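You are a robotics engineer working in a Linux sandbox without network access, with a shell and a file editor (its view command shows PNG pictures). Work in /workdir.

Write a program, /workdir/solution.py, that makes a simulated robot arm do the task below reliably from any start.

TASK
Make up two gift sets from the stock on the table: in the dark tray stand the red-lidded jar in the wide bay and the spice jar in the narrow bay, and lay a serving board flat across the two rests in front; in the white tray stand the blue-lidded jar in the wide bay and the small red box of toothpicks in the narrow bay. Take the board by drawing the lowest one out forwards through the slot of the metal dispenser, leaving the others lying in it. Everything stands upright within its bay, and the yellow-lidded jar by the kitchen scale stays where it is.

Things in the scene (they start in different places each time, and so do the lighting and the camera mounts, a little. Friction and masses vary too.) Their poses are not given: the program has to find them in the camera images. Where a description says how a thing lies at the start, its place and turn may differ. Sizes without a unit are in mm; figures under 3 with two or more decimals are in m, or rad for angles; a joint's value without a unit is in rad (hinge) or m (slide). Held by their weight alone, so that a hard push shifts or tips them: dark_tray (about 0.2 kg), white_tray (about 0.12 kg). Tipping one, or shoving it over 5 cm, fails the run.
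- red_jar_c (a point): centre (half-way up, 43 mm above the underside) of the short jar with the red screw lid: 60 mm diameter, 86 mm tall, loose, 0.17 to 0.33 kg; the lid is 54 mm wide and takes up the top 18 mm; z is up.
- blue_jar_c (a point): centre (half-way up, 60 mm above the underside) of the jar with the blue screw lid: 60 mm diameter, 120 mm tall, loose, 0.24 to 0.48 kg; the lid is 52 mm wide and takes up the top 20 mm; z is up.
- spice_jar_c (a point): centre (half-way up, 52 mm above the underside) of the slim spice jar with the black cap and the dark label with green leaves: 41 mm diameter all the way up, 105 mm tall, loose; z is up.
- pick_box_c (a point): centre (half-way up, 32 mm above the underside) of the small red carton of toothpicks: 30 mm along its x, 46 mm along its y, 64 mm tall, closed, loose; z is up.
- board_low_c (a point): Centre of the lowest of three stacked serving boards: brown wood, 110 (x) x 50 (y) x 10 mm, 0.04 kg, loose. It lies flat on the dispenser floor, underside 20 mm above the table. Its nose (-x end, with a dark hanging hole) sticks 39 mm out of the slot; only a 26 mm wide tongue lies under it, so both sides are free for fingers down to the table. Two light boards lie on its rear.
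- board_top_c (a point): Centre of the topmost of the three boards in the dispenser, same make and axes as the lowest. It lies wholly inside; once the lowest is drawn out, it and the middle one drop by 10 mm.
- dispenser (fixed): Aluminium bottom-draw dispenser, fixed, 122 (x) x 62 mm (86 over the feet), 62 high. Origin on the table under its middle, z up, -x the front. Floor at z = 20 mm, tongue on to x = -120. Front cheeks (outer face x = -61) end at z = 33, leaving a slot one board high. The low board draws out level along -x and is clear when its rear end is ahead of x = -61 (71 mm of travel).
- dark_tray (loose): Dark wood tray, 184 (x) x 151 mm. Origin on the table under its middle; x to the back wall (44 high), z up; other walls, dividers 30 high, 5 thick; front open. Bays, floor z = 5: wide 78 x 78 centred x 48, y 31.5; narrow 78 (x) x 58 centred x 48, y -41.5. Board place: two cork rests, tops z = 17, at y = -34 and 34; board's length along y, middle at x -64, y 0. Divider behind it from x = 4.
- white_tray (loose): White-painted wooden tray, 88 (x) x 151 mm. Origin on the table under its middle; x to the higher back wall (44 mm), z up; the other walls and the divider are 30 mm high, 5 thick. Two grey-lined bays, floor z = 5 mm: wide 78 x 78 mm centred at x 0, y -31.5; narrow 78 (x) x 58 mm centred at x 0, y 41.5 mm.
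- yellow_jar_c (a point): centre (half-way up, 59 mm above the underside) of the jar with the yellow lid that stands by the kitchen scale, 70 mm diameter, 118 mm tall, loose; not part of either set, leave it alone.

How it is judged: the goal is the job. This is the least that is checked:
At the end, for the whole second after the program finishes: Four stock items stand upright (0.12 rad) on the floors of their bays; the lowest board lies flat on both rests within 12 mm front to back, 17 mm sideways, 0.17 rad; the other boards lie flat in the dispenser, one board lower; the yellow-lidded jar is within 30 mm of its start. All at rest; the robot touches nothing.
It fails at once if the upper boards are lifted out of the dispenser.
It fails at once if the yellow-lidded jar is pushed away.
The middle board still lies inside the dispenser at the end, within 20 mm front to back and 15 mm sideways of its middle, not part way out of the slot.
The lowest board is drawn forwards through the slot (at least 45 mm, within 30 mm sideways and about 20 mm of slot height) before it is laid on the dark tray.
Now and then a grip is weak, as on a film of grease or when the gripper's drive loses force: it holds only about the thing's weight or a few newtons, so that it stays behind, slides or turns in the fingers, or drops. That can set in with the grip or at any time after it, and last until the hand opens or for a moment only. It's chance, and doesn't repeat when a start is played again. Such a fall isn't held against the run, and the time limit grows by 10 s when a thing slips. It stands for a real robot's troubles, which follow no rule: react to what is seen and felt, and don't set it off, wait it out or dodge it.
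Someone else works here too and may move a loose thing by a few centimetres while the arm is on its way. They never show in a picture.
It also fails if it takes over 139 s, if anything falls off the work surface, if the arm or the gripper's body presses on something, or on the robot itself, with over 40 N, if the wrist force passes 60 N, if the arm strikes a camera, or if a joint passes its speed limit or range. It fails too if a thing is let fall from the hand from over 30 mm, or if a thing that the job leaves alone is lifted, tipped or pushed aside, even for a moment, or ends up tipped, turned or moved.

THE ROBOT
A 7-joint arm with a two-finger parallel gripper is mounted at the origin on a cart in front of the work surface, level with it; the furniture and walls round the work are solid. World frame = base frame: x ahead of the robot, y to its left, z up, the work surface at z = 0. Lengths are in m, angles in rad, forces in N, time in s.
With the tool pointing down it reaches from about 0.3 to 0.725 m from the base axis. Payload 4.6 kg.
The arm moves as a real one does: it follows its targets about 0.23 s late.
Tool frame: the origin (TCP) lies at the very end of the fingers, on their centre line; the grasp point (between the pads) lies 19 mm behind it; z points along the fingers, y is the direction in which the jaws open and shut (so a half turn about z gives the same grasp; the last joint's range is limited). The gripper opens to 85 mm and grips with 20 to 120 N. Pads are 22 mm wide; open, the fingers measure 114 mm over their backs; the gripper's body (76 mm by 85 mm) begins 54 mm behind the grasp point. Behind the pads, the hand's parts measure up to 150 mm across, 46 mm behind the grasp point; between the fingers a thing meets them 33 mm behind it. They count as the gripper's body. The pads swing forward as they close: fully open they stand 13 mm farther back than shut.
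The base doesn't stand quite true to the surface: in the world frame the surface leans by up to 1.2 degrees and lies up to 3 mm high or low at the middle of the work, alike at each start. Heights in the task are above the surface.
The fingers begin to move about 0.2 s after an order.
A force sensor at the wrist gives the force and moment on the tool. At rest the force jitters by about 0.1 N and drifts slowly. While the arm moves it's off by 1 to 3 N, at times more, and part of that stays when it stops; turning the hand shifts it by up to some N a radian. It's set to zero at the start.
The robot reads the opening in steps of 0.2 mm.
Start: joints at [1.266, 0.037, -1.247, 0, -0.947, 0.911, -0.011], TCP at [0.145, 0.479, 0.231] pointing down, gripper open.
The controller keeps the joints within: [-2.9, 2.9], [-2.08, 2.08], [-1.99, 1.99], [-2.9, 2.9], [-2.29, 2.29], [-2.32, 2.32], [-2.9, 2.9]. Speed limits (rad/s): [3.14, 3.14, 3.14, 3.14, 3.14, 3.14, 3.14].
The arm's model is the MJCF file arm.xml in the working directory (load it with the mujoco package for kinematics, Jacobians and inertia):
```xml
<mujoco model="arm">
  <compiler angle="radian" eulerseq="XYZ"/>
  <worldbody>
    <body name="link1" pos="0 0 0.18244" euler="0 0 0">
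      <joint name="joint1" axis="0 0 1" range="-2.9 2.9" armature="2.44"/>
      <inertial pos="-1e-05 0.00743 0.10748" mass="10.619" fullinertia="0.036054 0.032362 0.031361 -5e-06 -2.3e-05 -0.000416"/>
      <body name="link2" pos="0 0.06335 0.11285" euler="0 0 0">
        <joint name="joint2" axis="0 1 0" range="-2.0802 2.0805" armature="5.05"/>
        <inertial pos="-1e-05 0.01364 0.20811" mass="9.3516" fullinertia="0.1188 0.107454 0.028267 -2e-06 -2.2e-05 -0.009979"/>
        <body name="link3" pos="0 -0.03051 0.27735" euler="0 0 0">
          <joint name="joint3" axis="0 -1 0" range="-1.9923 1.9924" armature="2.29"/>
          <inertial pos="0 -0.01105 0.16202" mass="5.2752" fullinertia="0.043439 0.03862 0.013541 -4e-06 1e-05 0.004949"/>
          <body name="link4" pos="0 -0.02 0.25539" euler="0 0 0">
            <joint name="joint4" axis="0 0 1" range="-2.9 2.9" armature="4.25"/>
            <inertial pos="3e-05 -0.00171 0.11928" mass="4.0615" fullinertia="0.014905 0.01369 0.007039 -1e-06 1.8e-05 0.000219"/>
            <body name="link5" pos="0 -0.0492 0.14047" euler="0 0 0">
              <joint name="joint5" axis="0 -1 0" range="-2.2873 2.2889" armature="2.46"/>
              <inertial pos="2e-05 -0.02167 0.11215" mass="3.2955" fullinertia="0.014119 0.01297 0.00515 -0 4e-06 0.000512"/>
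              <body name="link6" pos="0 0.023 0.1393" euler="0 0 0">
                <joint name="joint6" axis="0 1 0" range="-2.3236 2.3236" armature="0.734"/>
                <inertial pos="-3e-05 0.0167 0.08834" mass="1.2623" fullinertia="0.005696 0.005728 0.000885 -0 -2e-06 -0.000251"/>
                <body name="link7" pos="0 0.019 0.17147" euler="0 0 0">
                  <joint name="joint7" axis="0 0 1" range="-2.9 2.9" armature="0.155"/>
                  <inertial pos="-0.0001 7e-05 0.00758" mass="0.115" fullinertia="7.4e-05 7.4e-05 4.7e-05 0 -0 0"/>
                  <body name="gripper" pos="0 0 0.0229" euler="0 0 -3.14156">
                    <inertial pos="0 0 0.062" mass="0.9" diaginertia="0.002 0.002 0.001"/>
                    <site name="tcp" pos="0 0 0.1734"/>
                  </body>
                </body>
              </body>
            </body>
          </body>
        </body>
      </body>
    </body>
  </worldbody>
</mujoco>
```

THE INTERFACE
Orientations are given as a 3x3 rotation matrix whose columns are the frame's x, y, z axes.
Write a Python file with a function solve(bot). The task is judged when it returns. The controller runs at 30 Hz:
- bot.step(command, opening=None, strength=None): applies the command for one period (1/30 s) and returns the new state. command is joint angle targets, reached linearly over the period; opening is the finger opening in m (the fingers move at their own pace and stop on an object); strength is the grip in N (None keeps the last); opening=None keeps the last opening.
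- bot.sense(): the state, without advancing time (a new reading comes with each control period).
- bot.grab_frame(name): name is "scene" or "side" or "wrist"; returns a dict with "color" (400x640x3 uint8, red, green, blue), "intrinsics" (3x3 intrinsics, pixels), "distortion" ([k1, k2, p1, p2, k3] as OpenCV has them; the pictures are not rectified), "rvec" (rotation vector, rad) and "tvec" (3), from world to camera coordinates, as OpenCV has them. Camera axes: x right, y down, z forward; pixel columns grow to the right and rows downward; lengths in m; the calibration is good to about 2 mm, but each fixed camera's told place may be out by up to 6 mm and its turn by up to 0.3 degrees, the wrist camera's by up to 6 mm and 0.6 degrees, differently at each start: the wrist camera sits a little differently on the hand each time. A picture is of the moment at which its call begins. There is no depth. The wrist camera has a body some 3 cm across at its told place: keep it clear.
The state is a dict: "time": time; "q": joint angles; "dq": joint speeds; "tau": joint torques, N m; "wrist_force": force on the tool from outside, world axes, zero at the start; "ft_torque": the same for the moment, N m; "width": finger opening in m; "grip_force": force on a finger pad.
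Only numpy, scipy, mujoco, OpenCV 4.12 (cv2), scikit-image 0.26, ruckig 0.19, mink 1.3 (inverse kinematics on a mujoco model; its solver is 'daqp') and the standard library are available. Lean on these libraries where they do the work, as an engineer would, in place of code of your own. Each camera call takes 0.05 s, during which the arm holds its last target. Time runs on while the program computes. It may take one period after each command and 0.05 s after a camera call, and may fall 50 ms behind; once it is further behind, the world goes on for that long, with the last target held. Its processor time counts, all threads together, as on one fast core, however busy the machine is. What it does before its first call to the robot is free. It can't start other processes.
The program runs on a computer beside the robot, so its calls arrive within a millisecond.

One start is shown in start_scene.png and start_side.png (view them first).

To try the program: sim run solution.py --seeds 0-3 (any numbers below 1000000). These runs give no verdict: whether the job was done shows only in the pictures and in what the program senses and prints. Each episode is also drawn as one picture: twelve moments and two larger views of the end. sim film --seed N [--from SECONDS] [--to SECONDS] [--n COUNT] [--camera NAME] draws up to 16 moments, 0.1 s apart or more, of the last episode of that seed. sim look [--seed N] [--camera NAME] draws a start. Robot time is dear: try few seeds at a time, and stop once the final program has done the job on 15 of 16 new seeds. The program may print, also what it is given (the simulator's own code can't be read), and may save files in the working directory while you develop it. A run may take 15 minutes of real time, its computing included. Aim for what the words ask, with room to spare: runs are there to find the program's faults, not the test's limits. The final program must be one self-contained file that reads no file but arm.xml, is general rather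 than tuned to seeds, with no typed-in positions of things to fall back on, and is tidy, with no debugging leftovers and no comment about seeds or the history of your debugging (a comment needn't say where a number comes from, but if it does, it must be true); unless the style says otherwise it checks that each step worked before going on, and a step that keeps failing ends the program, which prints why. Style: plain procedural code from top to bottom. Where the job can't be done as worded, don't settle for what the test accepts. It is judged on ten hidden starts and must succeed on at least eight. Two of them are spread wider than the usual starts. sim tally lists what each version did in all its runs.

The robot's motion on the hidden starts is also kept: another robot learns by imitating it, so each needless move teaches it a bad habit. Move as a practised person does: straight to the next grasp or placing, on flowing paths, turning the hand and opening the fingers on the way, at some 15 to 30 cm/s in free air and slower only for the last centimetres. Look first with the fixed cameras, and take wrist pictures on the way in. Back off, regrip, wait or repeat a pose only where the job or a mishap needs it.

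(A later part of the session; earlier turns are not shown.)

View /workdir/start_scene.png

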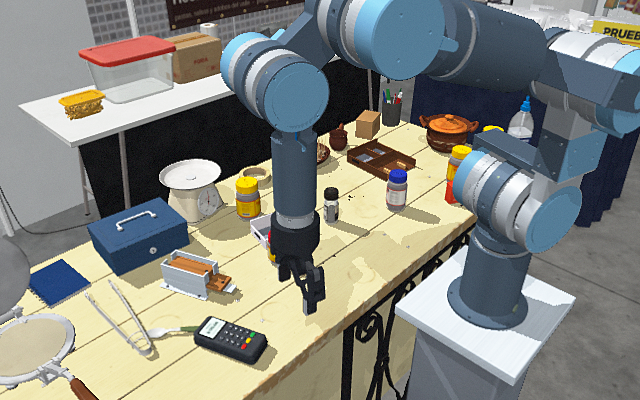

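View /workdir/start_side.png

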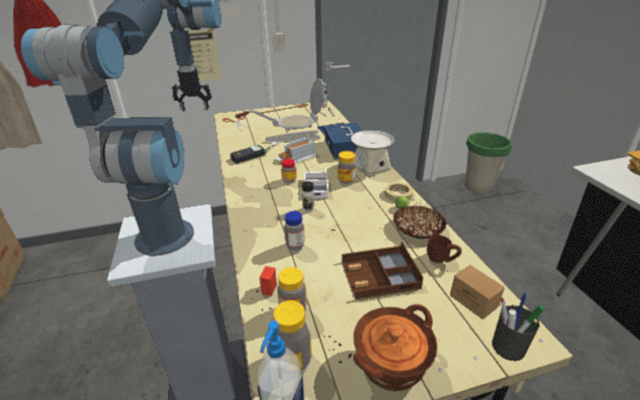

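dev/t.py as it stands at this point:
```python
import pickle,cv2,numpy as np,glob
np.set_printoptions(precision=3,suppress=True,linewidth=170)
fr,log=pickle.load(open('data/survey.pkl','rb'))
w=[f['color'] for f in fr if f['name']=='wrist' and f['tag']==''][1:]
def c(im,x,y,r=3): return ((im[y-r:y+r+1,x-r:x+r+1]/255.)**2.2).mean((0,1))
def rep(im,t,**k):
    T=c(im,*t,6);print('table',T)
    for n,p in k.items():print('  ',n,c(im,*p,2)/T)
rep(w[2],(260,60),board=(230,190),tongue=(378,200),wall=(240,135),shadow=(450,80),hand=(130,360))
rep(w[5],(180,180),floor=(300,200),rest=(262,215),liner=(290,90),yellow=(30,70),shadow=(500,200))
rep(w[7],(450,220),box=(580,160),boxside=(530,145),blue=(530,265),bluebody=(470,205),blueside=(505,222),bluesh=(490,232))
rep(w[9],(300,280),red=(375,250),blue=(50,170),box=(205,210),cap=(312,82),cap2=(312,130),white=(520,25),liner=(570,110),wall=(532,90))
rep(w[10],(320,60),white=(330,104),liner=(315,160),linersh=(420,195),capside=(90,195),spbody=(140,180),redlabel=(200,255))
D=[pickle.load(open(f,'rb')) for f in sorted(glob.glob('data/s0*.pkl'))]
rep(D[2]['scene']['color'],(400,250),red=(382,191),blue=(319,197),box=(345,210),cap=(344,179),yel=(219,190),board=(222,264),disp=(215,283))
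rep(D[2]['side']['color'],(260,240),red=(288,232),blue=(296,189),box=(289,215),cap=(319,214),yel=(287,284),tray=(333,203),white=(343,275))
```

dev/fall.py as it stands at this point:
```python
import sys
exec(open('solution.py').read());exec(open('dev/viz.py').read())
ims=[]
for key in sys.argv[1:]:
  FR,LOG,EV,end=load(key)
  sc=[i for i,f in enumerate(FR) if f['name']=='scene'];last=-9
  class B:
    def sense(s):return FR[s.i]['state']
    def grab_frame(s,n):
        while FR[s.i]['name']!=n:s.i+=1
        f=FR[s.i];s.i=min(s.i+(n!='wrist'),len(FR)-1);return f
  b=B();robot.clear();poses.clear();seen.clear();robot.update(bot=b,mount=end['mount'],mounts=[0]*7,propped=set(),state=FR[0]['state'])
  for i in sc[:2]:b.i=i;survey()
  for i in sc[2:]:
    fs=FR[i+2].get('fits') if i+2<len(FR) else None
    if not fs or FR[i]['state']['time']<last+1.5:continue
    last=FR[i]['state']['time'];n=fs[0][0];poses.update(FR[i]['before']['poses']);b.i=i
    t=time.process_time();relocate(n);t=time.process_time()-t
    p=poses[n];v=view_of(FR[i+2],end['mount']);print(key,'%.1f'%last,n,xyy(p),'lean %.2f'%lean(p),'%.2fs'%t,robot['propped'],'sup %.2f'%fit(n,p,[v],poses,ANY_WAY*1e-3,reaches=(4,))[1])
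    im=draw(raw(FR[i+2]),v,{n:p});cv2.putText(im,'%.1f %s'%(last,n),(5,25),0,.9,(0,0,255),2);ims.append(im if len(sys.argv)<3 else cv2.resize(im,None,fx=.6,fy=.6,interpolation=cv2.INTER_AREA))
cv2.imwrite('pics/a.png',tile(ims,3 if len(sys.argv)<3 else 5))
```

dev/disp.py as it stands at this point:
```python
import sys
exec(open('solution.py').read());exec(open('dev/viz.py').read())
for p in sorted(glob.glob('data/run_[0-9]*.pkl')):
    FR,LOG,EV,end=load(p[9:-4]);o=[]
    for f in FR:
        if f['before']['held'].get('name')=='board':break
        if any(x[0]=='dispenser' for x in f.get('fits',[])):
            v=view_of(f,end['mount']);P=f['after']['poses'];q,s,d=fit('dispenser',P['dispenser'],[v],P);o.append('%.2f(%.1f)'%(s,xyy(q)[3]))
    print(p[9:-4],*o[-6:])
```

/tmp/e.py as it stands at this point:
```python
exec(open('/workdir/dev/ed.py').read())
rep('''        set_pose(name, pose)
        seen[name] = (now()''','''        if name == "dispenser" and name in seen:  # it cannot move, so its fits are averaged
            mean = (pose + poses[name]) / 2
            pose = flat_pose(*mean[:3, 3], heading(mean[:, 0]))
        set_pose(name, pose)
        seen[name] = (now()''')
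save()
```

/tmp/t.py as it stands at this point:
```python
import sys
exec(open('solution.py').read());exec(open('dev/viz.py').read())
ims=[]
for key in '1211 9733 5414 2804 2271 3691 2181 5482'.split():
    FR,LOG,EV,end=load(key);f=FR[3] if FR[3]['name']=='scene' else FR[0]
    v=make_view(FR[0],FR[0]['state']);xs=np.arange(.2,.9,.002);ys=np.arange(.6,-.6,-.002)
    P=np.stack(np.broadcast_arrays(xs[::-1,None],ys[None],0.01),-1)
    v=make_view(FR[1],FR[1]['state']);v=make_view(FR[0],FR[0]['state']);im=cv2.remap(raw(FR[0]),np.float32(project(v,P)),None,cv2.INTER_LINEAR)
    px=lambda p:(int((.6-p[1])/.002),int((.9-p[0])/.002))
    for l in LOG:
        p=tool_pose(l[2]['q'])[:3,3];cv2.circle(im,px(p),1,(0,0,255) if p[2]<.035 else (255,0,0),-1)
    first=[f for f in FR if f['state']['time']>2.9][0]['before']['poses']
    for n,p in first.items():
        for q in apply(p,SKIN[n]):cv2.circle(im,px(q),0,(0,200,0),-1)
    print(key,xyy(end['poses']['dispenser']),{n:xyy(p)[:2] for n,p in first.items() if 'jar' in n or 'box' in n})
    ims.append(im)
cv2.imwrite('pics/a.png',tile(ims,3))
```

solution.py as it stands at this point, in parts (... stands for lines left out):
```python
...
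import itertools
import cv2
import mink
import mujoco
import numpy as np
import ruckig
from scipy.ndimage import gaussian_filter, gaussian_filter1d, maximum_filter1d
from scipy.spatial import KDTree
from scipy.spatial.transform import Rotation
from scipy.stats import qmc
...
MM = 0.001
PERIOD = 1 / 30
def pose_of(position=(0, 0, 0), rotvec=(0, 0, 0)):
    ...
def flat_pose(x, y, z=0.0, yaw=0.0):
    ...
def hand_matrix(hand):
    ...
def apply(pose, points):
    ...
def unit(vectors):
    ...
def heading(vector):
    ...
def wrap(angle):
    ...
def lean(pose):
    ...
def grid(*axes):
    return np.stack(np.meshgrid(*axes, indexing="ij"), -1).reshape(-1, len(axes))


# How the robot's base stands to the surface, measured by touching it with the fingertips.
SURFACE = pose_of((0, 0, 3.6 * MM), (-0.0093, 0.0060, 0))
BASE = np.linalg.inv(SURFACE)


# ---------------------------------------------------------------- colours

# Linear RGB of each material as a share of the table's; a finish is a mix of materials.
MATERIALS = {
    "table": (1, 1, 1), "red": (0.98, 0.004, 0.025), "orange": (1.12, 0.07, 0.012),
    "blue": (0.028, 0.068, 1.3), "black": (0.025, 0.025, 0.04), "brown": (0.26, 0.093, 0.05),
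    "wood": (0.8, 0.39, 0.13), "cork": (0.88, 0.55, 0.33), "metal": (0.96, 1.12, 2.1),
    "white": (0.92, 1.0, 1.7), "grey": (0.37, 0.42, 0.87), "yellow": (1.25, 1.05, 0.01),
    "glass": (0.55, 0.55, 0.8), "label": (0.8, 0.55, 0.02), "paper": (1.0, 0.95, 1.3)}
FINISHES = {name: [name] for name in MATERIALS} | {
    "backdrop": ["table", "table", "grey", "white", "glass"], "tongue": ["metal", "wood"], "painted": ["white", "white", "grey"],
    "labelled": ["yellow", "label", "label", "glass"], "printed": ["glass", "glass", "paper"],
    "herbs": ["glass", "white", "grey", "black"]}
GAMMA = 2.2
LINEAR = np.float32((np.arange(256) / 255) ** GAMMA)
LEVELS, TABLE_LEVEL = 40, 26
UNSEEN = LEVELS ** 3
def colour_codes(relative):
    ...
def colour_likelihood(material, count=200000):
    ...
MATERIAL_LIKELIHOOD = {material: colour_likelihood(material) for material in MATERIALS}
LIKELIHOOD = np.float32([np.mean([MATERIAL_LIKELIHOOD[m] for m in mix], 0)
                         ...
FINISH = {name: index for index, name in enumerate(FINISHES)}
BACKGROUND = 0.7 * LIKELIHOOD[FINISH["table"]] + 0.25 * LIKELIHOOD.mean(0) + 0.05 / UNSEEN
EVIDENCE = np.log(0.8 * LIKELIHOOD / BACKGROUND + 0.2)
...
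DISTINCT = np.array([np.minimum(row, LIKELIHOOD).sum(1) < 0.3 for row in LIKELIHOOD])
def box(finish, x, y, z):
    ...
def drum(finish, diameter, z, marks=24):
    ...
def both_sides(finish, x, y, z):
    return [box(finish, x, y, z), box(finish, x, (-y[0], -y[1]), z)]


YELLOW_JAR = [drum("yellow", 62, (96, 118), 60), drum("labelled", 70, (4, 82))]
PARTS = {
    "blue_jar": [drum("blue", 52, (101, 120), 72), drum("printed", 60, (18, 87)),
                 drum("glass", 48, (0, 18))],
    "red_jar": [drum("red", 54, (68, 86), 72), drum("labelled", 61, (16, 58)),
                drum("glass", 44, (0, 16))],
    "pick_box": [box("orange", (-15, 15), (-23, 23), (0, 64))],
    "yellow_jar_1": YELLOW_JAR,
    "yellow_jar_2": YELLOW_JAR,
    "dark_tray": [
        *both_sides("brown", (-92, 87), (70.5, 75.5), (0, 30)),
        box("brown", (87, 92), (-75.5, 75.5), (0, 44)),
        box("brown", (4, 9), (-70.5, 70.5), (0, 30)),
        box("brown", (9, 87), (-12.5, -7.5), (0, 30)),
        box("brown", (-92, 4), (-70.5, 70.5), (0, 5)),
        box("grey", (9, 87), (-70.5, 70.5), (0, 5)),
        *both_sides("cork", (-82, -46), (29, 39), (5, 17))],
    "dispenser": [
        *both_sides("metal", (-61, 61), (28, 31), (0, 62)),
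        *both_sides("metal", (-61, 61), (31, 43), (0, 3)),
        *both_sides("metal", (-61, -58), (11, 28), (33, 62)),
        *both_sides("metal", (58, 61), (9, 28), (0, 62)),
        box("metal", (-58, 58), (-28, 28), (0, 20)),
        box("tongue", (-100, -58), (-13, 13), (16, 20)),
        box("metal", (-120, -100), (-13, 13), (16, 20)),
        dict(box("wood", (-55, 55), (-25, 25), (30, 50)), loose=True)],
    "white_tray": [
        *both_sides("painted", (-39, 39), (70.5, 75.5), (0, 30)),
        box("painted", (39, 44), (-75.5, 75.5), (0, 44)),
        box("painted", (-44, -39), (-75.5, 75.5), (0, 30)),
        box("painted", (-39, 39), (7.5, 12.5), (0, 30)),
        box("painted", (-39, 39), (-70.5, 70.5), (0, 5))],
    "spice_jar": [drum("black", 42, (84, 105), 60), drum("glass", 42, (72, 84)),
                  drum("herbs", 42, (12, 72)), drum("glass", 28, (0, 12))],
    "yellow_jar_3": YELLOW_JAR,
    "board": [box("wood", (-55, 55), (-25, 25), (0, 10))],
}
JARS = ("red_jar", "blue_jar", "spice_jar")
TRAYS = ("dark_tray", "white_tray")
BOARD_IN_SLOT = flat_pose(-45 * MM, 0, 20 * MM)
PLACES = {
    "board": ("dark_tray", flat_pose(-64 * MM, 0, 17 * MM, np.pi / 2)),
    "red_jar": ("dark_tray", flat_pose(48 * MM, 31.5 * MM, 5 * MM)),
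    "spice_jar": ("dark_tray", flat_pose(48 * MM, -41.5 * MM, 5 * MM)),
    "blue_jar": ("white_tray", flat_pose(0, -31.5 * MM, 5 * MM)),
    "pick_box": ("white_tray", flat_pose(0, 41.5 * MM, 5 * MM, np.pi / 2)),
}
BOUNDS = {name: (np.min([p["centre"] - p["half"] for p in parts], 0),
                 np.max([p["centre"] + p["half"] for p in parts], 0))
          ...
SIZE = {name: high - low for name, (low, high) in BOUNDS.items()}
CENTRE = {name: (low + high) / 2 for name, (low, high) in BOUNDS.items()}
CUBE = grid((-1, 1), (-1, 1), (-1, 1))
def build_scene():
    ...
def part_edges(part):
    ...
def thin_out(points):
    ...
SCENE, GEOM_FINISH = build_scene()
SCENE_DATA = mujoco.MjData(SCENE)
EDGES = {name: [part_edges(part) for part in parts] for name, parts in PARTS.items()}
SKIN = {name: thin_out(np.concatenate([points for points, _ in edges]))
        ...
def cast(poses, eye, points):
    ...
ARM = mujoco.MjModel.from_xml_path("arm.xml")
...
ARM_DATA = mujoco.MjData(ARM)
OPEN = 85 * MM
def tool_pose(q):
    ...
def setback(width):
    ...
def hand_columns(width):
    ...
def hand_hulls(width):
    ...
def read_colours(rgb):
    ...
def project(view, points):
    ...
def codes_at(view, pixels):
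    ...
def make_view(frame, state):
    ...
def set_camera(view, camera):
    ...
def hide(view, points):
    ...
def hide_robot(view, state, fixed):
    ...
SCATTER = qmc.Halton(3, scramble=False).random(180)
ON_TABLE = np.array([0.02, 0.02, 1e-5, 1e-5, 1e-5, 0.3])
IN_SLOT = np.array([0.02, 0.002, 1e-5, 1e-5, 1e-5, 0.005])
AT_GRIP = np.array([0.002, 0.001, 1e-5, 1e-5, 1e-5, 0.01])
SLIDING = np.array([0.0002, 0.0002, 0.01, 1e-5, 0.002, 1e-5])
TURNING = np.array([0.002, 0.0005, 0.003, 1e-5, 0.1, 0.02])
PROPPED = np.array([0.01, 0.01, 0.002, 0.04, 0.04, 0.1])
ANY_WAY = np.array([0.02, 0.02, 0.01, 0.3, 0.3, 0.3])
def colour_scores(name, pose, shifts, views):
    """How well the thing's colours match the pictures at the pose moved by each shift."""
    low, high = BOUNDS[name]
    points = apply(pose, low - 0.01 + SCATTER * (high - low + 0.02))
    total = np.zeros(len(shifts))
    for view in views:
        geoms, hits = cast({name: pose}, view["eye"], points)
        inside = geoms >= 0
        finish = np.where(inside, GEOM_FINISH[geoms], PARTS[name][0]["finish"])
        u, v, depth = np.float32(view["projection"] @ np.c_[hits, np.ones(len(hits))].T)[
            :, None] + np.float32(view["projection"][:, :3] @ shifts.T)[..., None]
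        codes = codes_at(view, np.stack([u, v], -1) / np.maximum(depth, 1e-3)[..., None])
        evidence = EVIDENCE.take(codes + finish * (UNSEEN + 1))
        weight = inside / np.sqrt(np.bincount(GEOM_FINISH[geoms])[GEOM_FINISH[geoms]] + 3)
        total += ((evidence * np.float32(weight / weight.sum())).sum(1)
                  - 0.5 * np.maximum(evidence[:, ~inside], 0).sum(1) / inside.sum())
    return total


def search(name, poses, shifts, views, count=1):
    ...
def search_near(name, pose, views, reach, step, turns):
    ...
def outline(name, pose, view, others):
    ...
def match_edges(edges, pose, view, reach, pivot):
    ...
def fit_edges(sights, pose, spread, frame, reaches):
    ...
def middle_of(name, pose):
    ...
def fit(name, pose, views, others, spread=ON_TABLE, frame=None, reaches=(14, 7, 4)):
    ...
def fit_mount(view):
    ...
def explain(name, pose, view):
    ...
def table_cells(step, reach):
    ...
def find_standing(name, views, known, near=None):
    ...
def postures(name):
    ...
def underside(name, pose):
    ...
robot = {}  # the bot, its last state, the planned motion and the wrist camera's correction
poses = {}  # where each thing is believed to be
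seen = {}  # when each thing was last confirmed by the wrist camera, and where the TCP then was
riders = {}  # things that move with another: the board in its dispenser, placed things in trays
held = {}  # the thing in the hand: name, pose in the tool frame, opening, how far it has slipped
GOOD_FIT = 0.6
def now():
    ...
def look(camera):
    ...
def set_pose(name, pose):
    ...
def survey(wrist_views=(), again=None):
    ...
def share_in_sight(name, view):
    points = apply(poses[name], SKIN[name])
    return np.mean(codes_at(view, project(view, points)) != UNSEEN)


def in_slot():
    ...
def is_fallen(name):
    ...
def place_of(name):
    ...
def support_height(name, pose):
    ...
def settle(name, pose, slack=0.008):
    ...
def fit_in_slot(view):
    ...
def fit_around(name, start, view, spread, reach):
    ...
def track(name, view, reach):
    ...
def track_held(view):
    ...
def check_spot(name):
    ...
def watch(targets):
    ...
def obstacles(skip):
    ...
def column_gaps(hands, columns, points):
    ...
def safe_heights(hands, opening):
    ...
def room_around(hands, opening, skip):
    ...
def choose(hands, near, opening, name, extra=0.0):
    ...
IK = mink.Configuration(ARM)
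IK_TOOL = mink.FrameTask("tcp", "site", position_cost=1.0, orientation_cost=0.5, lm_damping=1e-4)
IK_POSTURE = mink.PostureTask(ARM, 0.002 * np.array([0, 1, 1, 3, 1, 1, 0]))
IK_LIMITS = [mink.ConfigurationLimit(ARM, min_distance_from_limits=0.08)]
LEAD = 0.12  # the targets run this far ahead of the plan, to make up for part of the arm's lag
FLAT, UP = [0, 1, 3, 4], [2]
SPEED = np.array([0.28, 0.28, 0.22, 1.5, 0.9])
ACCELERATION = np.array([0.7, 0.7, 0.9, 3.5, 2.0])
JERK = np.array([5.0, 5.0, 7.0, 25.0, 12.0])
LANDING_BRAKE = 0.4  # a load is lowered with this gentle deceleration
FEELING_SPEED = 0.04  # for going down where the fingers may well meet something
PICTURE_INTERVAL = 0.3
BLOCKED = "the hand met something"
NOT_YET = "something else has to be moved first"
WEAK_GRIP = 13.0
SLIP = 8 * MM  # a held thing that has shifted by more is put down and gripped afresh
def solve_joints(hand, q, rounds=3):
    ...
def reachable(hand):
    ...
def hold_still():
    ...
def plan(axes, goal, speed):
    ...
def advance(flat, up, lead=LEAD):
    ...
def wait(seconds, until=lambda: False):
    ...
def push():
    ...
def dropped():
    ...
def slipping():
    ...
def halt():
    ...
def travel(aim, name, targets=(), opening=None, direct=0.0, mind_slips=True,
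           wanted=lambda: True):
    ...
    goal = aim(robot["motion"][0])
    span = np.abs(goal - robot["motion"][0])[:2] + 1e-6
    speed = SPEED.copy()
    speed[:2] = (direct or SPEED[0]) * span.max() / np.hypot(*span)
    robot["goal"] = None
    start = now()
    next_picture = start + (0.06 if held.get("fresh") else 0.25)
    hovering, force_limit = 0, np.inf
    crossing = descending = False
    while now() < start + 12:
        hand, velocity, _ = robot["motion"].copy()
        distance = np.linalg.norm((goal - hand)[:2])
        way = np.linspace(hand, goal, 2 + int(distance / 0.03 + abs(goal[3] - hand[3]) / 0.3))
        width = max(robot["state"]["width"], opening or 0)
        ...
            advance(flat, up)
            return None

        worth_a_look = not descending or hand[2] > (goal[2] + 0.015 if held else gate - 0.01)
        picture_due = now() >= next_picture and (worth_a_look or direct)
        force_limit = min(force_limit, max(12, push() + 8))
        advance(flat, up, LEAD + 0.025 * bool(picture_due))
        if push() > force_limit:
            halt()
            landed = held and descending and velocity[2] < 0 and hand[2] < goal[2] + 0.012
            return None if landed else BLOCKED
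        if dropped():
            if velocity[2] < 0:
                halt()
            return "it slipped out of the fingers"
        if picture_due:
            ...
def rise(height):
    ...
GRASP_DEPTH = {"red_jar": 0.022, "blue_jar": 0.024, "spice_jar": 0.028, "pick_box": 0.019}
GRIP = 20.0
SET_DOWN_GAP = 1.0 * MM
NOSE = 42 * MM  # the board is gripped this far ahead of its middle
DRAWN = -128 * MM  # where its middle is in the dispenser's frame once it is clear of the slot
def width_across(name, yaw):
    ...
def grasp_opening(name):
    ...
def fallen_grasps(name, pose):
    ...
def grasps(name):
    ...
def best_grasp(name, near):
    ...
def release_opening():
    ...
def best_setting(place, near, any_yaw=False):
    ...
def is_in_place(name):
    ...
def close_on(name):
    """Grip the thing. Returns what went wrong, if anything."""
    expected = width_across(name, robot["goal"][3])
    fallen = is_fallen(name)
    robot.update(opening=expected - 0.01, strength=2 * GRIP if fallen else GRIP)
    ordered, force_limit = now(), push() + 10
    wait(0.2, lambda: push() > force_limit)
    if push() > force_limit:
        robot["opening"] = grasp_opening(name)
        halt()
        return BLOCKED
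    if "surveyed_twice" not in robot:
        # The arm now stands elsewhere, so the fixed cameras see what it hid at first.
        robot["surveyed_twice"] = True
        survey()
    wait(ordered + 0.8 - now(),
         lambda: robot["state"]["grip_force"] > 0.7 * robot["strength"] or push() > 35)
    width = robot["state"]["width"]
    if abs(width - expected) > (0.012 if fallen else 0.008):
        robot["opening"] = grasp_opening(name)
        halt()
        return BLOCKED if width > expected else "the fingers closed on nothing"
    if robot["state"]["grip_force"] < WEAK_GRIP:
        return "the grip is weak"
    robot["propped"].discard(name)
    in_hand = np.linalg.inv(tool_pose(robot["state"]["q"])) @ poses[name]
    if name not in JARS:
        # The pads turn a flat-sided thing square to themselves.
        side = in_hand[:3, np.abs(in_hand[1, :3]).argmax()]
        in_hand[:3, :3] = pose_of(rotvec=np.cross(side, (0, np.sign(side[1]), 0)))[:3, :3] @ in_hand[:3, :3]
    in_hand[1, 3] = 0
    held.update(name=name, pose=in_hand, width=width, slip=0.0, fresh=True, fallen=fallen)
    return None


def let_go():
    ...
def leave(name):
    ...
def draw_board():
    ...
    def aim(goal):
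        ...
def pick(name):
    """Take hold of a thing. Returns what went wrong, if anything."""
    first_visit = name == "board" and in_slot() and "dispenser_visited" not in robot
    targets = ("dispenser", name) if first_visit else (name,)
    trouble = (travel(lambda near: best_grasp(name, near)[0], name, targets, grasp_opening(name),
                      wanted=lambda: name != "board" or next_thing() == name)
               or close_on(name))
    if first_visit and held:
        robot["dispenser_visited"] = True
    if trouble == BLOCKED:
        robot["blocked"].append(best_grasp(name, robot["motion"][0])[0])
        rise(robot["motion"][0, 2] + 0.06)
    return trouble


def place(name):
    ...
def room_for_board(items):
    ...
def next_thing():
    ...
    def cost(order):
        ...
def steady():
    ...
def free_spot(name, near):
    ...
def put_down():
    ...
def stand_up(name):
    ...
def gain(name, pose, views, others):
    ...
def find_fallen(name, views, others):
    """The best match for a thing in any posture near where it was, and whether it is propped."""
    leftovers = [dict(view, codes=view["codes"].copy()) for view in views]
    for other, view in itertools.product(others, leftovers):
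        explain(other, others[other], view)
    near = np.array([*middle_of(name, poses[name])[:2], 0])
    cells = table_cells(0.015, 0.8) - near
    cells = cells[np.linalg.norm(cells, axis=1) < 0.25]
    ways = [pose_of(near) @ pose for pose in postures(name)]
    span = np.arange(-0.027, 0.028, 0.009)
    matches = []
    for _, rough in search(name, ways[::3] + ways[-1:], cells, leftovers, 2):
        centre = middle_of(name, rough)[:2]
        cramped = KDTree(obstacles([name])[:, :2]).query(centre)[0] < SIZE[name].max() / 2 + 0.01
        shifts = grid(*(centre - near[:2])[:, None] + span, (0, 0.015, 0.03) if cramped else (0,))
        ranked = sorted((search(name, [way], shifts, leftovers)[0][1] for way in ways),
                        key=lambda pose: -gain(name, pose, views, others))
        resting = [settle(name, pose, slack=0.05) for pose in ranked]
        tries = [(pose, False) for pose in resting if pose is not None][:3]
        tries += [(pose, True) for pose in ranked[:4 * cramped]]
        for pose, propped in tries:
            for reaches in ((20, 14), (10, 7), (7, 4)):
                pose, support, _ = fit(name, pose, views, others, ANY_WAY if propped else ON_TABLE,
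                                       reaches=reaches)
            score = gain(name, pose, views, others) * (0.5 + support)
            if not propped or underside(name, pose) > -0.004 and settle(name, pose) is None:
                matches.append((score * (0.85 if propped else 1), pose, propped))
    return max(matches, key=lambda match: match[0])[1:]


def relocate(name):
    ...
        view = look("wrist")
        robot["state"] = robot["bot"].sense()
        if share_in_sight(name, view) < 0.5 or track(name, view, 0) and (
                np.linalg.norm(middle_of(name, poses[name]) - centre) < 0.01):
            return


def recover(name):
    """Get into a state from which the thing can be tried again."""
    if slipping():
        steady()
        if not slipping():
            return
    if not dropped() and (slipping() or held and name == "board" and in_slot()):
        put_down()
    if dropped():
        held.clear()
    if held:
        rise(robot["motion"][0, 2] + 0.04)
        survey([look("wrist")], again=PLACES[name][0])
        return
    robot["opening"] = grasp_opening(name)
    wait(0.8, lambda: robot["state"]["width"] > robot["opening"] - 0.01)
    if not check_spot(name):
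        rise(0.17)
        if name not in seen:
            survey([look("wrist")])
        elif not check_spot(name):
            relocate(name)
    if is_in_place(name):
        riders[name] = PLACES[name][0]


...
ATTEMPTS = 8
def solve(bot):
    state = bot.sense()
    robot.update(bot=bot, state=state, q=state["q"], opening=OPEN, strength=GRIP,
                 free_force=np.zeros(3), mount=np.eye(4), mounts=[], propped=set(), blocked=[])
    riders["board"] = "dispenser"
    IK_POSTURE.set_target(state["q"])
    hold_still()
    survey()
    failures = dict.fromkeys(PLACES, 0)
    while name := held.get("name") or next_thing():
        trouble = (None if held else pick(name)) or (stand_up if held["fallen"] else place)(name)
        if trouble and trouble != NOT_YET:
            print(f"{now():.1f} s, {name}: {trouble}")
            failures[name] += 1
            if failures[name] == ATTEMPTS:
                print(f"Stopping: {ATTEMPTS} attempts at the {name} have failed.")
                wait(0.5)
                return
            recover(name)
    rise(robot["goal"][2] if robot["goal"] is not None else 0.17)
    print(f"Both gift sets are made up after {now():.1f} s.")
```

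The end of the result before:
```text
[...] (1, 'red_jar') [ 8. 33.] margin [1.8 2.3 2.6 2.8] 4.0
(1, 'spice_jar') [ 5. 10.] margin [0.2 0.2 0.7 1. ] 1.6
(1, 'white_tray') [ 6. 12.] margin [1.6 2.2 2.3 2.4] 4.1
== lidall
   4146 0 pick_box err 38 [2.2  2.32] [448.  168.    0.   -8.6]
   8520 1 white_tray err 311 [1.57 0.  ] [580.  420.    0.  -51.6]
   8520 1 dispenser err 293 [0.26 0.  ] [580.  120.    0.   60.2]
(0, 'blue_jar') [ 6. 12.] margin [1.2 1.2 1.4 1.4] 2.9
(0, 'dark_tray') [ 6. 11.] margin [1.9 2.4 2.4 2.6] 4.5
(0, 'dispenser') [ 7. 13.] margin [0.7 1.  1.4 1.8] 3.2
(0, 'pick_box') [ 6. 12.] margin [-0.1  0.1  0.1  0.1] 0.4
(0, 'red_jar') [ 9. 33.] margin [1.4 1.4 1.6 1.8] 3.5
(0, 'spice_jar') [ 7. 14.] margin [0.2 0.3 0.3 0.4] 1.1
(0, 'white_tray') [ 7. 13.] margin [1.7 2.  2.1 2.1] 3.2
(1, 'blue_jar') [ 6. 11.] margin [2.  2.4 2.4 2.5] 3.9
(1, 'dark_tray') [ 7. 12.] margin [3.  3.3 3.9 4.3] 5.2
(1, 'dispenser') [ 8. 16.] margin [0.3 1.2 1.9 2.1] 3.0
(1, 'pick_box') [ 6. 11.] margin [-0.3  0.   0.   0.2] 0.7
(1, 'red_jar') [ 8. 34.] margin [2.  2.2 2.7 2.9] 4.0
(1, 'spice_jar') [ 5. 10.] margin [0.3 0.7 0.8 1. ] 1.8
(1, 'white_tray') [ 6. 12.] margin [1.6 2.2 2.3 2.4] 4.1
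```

```bash
cd /workdir && cat > /tmp/e.py <<'E'
exec(open('/workdir/dev/ed.py').read())
rep('''        total += ((evidence''','''        if PARTS[name][0]["round"]:  # a jar is told from the others by its lid
            weight *= 1 + (finish == PARTS[name][0]["finish"])
        total += ((evidence''')
rep('''    "yellow_jar_1": YELLOW_JAR,
''','')
rep('''PARTS = {
''','''# In the order in which they are looked for; there are up to three yellow-lidded jars in sight.
PARTS = {
    "yellow_jar_1": YELLOW_JAR,
''')
rep('''    points = apply(poses[name], SKIN[name])
    return np.mean(''','''    """How much of the thing the picture shows; of a stock jar, how much of its lid."""
    points = apply(poses[name], EDGES[name][0][0] if name in JARS else SKIN[name])
    return np.mean(''')
rep('''        if push() > force_limit:
            halt()
            landed''','''        # On the way up, a single jolt is only the load catching in the pads.
        strain = strain + 1 if push() > force_limit else 0
        if strain > (velocity[2] > 0.02):
            halt()
            landed''')
rep('hovering, force_limit = 0, np.inf','hovering, strain, force_limit = 0, 0, np.inf')
rep('''        if name not in seen:
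            survey([look("wrist")])
        elif not check_spot(name):
            relocate(name)
''','''        if not check_spot(name) and not found_standing_elsewhere(name):
            relocate(name)
''')
rep('''def recover(name):''','''def found_standing_elsewhere(name):
    """Survey the whole table again for a thing that has not yet been in the hand."""
    if name in robot["handled"] or is_fallen(name):
        return False
    before = poses[name][:3, 3]
    seen.pop("dispenser" if name == "board" else name, None)
    survey([look("wrist")])
    return name == "board" or np.linalg.norm(poses[name][:3, 3] - before) > 0.1


def recover(name):''')
rep('blocked=[]','blocked=[],\n                 handled=set()')
rep('''    robot["propped"].discard(name)
''','''    robot["propped"].discard(name)
    robot["handled"].add(name)
''')
rep('''and "dispenser_visited" not in robot''','''and name not in robot["handled"]''')
rep('''    if first_visit and held:
        robot["dispenser_visited"] = True
''','')
rep('''    if "surveyed_twice" not in robot:
        # The arm now stands elsewhere, so the fixed cameras see what it hid at first.
        robot["surveyed_twice"] = True
''','''    if not robot["handled"]:
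        # The arm now stands elsewhere, so the fixed cameras see what it hid at first.
''')
save()
E
python /tmp/e.py; cat > /tmp/t.py <<'E'
exec(open('solution.py').read());exec(open('dev/viz.py').read())
FR,LOG,EV,end=load('8520')
class B:
    def sense(s):return FR[s.i]['state']
    def grab_frame(s,n):s.i+=1;return FR[s.i-1]
b=B();robot.update(bot=b);ims=[]
for j,i in enumerate([i for i,f in enumerate(FR) if f['name']=='scene'][:2]):
    b.i=i;survey();print({n:xyy(p) for n,p in poses.items()})
    for k in (0,1):ims.append(draw(raw(FR[i+k]),view_of(FR[i+k],0),poses))
    ims+=[PAL[v['codes']] for v in robot['clutter']]
cv2.imwrite('pics/a.png',tile(ims,2))
E
python /tmp/t.py; python dev/fall.py sabF; cp pics/a.png pics/b.png; python /tmp/t.py >/dev/null
```

View /workdir/pics/a.png

View /workdir/pics/b.png

```text
{'yellow_jar_1': array([712., 160.,   0.,   0.]), 'blue_jar': array([ 400., -172.,    0.,    0.]), 'red_jar': array([404., 232.,   0.,   0.]), 'pick_box': array([460. , 136. ,   0. ,  -8.6]), 'yellow_jar_2': array([ 336., -396.,    0.,    0.]), 'dark_tray': array([ 553.3, -140. ,    0. ,   -8.6]), 'dispenser': array([560. , 413.3,   0. ,  34.4]), 'white_tray': array([573.3, 126.7,   0. , -17.2]), 'spice_jar': array([ 440., -320.,    0.,    0.]), 'board': array([522.9, 387.9,  20. ,  34.4])}
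{'yellow_jar_1': array([712., 160.,   0.,   0.]), 'blue_jar': array([ 400., -172.,    0.,    0.]), 'red_jar': array([408., 224.,   0.,   0.]), 'pick_box': array([456. , 120. ,   0. ,  -8.6]), 'yellow_jar_2': array([ 332., -392.,    0.,    0.]), 'dark_tray': array([ 560. , -140. ,    0. ,   -8.6]), 'dispenser': array([580. , 120. ,   0. ,  60.2]), 'white_tray': array([580. , 420. ,   0. , -51.6]), 'spice_jar': array([ 440., -320.,    0.,    0.]), 'board': array([522.9, 387.9,  20. ,  34.4])}
sabF 8.3 spice_jar [ 641.6 -253.6   26.  -173.1] lean 1.57 0.53s set() sup 0.43
sabF 12.7 spice_jar [ 620.1 -246.8   26.   127.9] lean 1.57 1.61s set() sup 0.11
sabF 17.6 spice_jar [ 599.4 -129.1   35.4   49. ] lean 1.70 1.60s {'spice_jar'} sup 0.25
sabF 24.0 spice_jar [ 594.7 -130.    36.5  101.4] lean 1.69 1.69s {'spice_jar'} sup 0.25
sabF 30.4 spice_jar [ 573.1 -257.2    8.6   49.1] lean 1.04 1.13s {'spice_jar'} sup 0.45
sabF 36.6 spice_jar [ 590.4 -135.9   26.  -100. ] lean 1.57 1.70s set() sup 0.16
sabF 45.3 spice_jar [ 659.9 -173.2   26.   141.1] lean 1.57 1.04s set() sup 0.43
```

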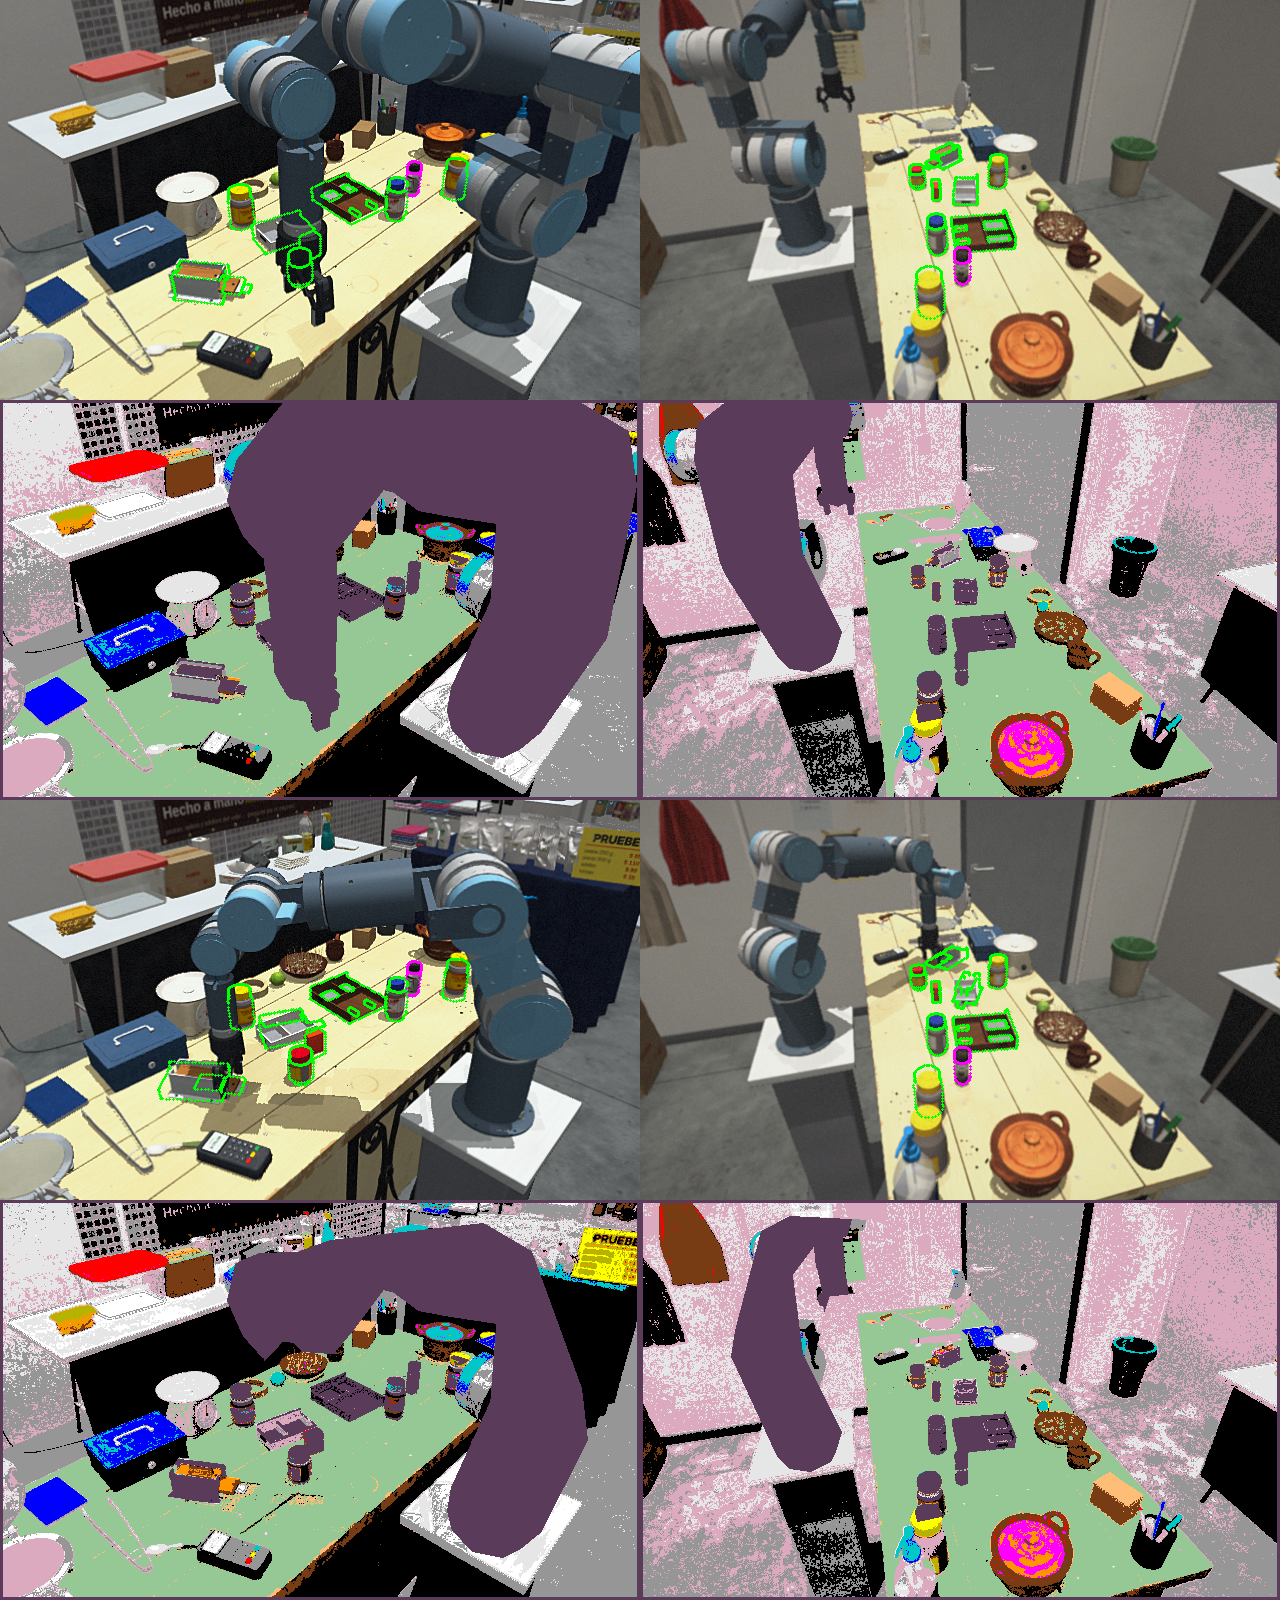

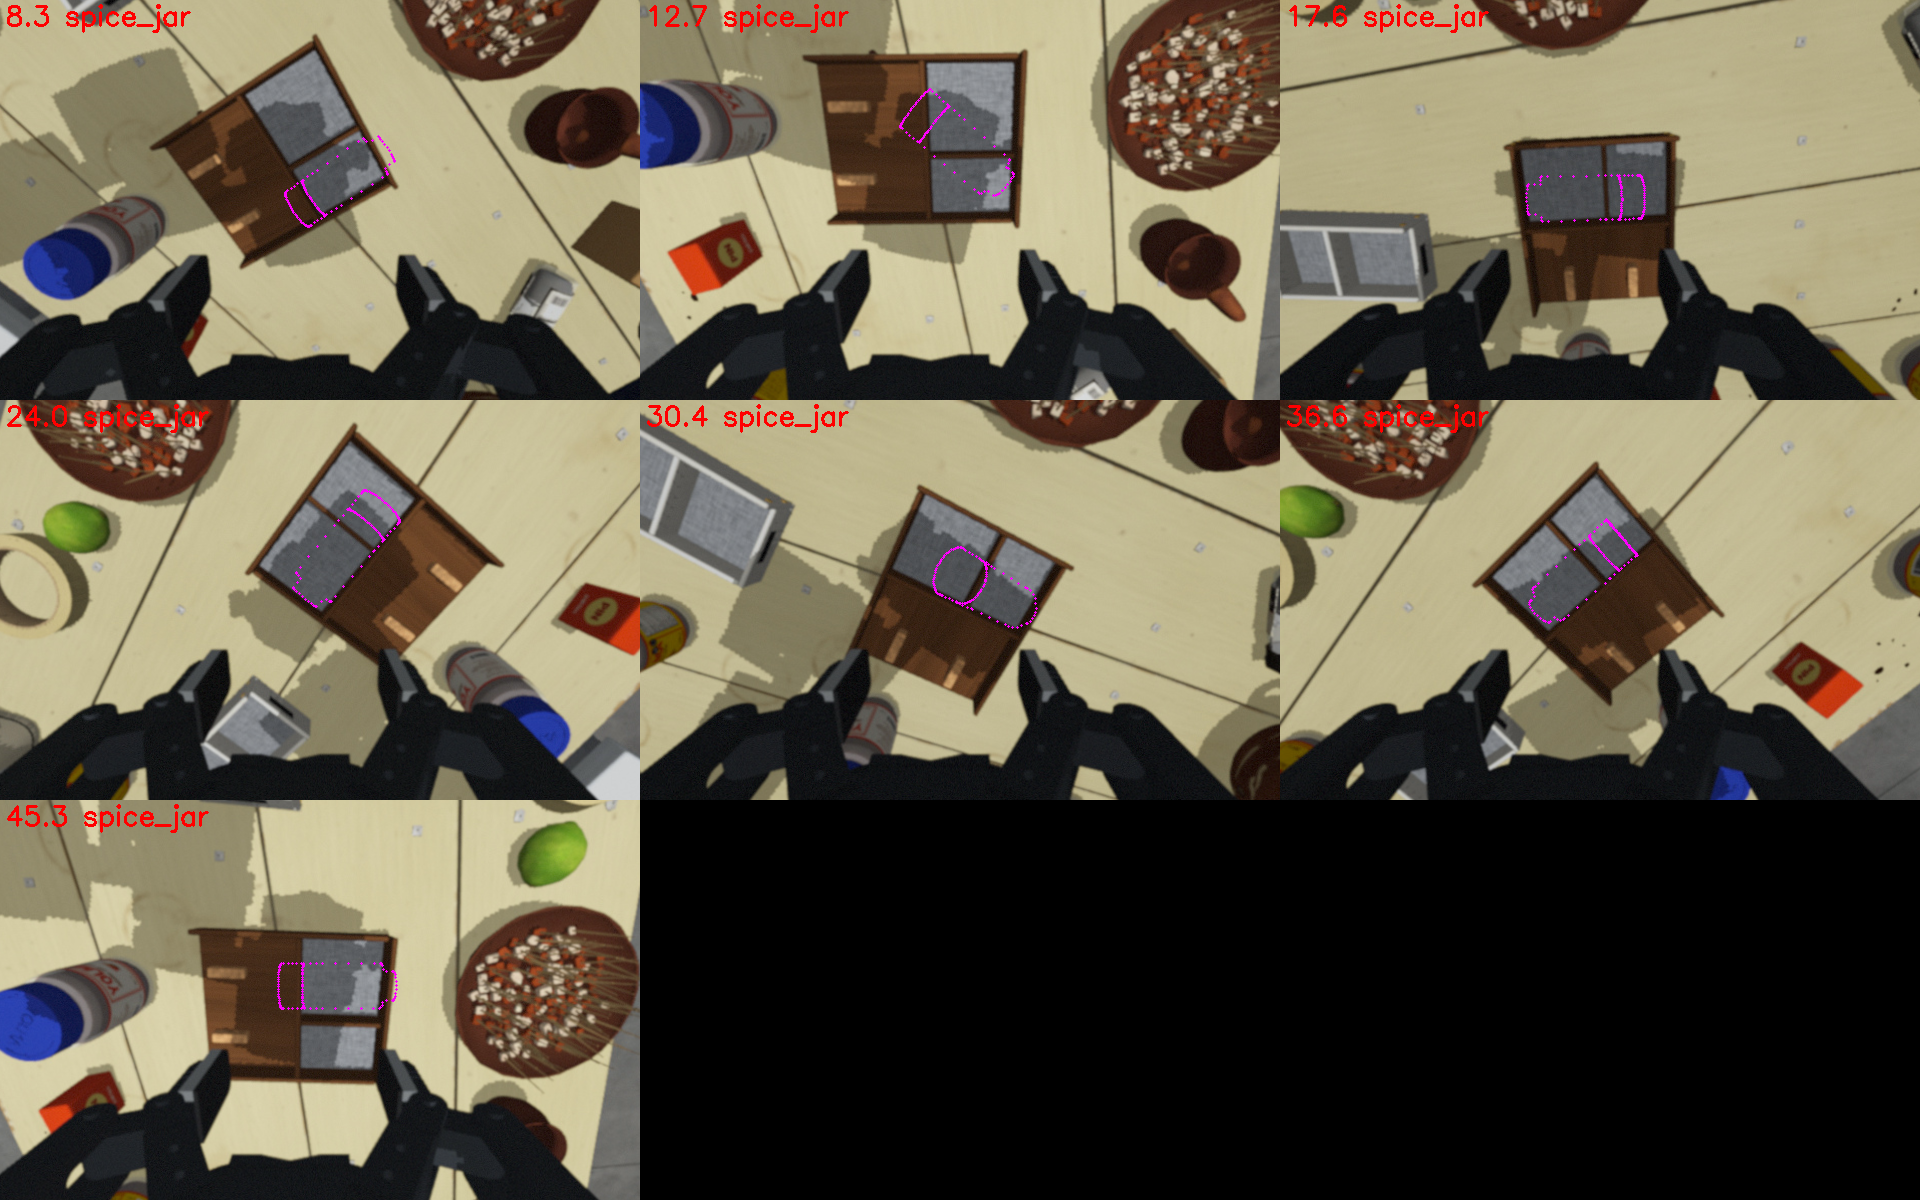

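```bash
cd /workdir && cat > /tmp/e.py <<'E'
exec(open('/workdir/dev/ed.py').read())
i=s.index('"dispenser": [');j=s.index('"white_tray": [');s=s[:i]+s[i:j].replace('"metal"','"steel"')+s[j:]
rep('"tongue": ["metal", "wood"]','"steel": ["metal", "metal", "white", "grey"], "tongue": ["metal", "wood"]')
rep('''    cells = cells[np.linalg.norm(cells, axis=1) < 0.25]
''','''    nearby = np.linalg.norm(cells, axis=1) < 0.2
''')
rep('''    for _, rough in search(name, ways[::3] + ways[-1:], cells, leftovers, 2):
''','''    for _, rough in [*search(name, ways[::3] + ways[-1:], cells[nearby], leftovers, 2),
                     *search(name, ways[::3] + ways[-1:], cells[~nearby], leftovers)]:
''')
rep('''in any posture near where it was, and''','''in any posture, most likely near where it was, and''')
save()
E
python /tmp/e.py; sed -i 's/    if key==.9686.*/    if key=="9686":G["red_jar"]=flat_pose(.475,0.0)/' dev/surv.py; OMP_NUM_THREADS=1 python dev/surv.py base > /tmp/s1 & python dev/fall.py sabF sabB sabC sabD; python dev/disp.py | head -12; wait; cat /tmp/s1
```

```text
sabF 8.3 spice_jar [ 622.8  202.    21.  -118.4] lean 1.57 1.03s set() sup 0.00
sabF 12.7 spice_jar [586.1  12.9  40.1  28.9] lean 0.16 1.07s {'spice_jar'} sup 0.00
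sabF 17.6 spice_jar [718.7 248.6  54.  155.3] lean 1.66 1.00s {'spice_jar'} sup 0.00
sabF 24.0 spice_jar [757.9 247.7  21.  109.2] lean 1.57 1.04s set() sup 0.23
sabF 30.4 spice_jar [762.2 213.1  21.  -22. ] lean 1.57 1.00s set() sup 0.00
sabF 36.6 spice_jar [719.1 273.1  57.2 118.9] lean 1.71 0.96s {'spice_jar'} sup 0.00
sabF 45.3 spice_jar [720.7 242.9  43.5 -29. ] lean 1.35 0.99s {'spice_jar'} sup 0.00
sabB 8.3 board [450.  -30.8   0.  156.1] lean 0.00 0.52s set() sup 0.95
sabB 19.3 red_jar [503.  230.5  30.5 151.1] lean 1.57 0.76s set() sup 0.67
sabB 27.0 blue_jar [ 410.1   43.4   30.  -110.8] lean 1.57 0.66s set() sup 0.88
sabB 35.0 spice_jar [ 365.5 -329.8   21.   -90.9] lean 1.57 0.72s set() sup 0.74
sabB 42.5 pick_box [ 391.8  123.1   15.  -150.3] lean 1.57 1.15s set() sup 1.00
sabC 8.1 board [400.7 110.8   0.   94.2] lean 0.00 0.45s set() sup 0.90
sabC 19.4 red_jar [497.4 188.9  30.5 142.1] lean 1.57 0.85s set() sup 0.69
sabC 30.7 blue_jar [ 438.4 -163.4   30.    82.4] lean 1.57 0.82s set() sup 0.86
sabC 38.6 pick_box [408.  208.7  15.   48.3] lean 1.57 1.22s set() sup 1.00
sabC 46.5 spice_jar [ 446.7 -245.    21.  -151. ] lean 1.57 0.73s set() sup 0.76
sabD 7.5 blue_jar [ 561.1  124.    30.1 -112.2] lean 1.16 1.82s {'blue_jar'} sup 0.00
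sabD 22.9 blue_jar [ 562.9  123.2   29.7 -108.9] lean 1.15 0.93s {'blue_jar'} sup 0.68
sabD 30.1 pick_box [596.3 184.9  57.7 -48.4] lean 1.64 1.44s {'pick_box', 'blue_jar'} sup 0.93
sabD 37.7 red_jar [ 639.8 -133.6   30.   142.8] lean 1.15 0.84s {'pick_box', 'red_jar', 'blue_jar'} sup 0.70
sabD 53.7 spice_jar [ 548.6 -148.3   62.7  165. ] lean 1.97 0.97s {'pick_box', 'red_jar', 'blue_jar', 'spice_jar'} sup 0.79
0191 0.90(22.3)
0217 0.88(28.0) 0.82(27.7) 0.87(27.8) 0.60(27.7) 0.84(27.5)
1211 0.86(26.2) 0.72(25.5) 0.67(24.8) 0.64(24.6)
1308 0.61(30.2) 0.93(29.2) 0.77(29.4) 0.72(29.6) 0.77(29.7) 0.70(29.0)
1693 0.83(27.5) 0.84(26.8) 0.76(26.5) 0.68(27.1)
1755 0.81(32.7) 0.73(32.8) 0.73(31.9) 0.48(32.6) 0.91(31.8) 0.91(31.7)
2181 0.80(32.9) 0.81(33.4) 0.86(32.8) 0.69(32.5) 0.76(32.5)
2230 0.85(39.0) 0.84(38.9) 0.79(38.4) 0.80(38.4) 0.63(38.7) 0.79(38.1)
2271 0.74(21.1) 0.77(20.1) 0.72(20.1) 0.87(19.9)
2531 0.78(41.7) 0.80(41.4) 0.78(41.9) 0.82(41.4)
2804 0.85(30.2) 0.80(30.0) 0.70(29.9) 0.97(29.1)
3691 0.73(21.7) 0.80(21.4) 0.63(22.0) 0.92(21.3)
   4146 0 pick_box err 38 [2.24 2.36] [448.  168.    0.   -8.6]
(0, 'blue_jar') [ 6. 12.] margin [1.2 1.2 1.4 1.4] 3.0
(0, 'dark_tray') [ 6. 11.] margin [1.9 2.4 2.4 2.6] 4.6
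(0, 'dispenser') [ 7. 13.] margin [1.3 1.5 1.8 2.1] 3.3
(0, 'pick_box') [ 6. 12.] margin [-0.1  0.1  0.1  0.1] 0.4
(0, 'red_jar') [ 9. 33.] margin [1.4 1.5 1.7 1.8] 3.5
(0, 'spice_jar') [ 6. 14.] margin [0.3 0.3 0.4 0.4] 1.1
(0, 'white_tray') [ 7. 13.] margin [1.6 1.9 2.  2.1] 3.1
(1, 'blue_jar') [ 6. 11.] margin [2.  2.4 2.4 2.6] 4.0
(1, 'dark_tray') [ 7. 12.] margin [3.  3.3 3.9 4.4] 5.2
(1, 'dispenser') [ 8. 15.] margin [2.3 2.4 2.5 2.5] 3.1
(1, 'pick_box') [ 7. 11.] margin [-0.3  0.   0.2  0.2] 0.7
(1, 'red_jar') [ 8. 34.] margin [2.  2.3 2.7 2.9] 4.0
(1, 'spice_jar') [ 5. 10.] margin [0.3 0.6 0.8 1. ] 1.8
(1, 'white_tray') [ 6. 11.] margin [2.2 2.2 2.4 3.1] 3.9
```

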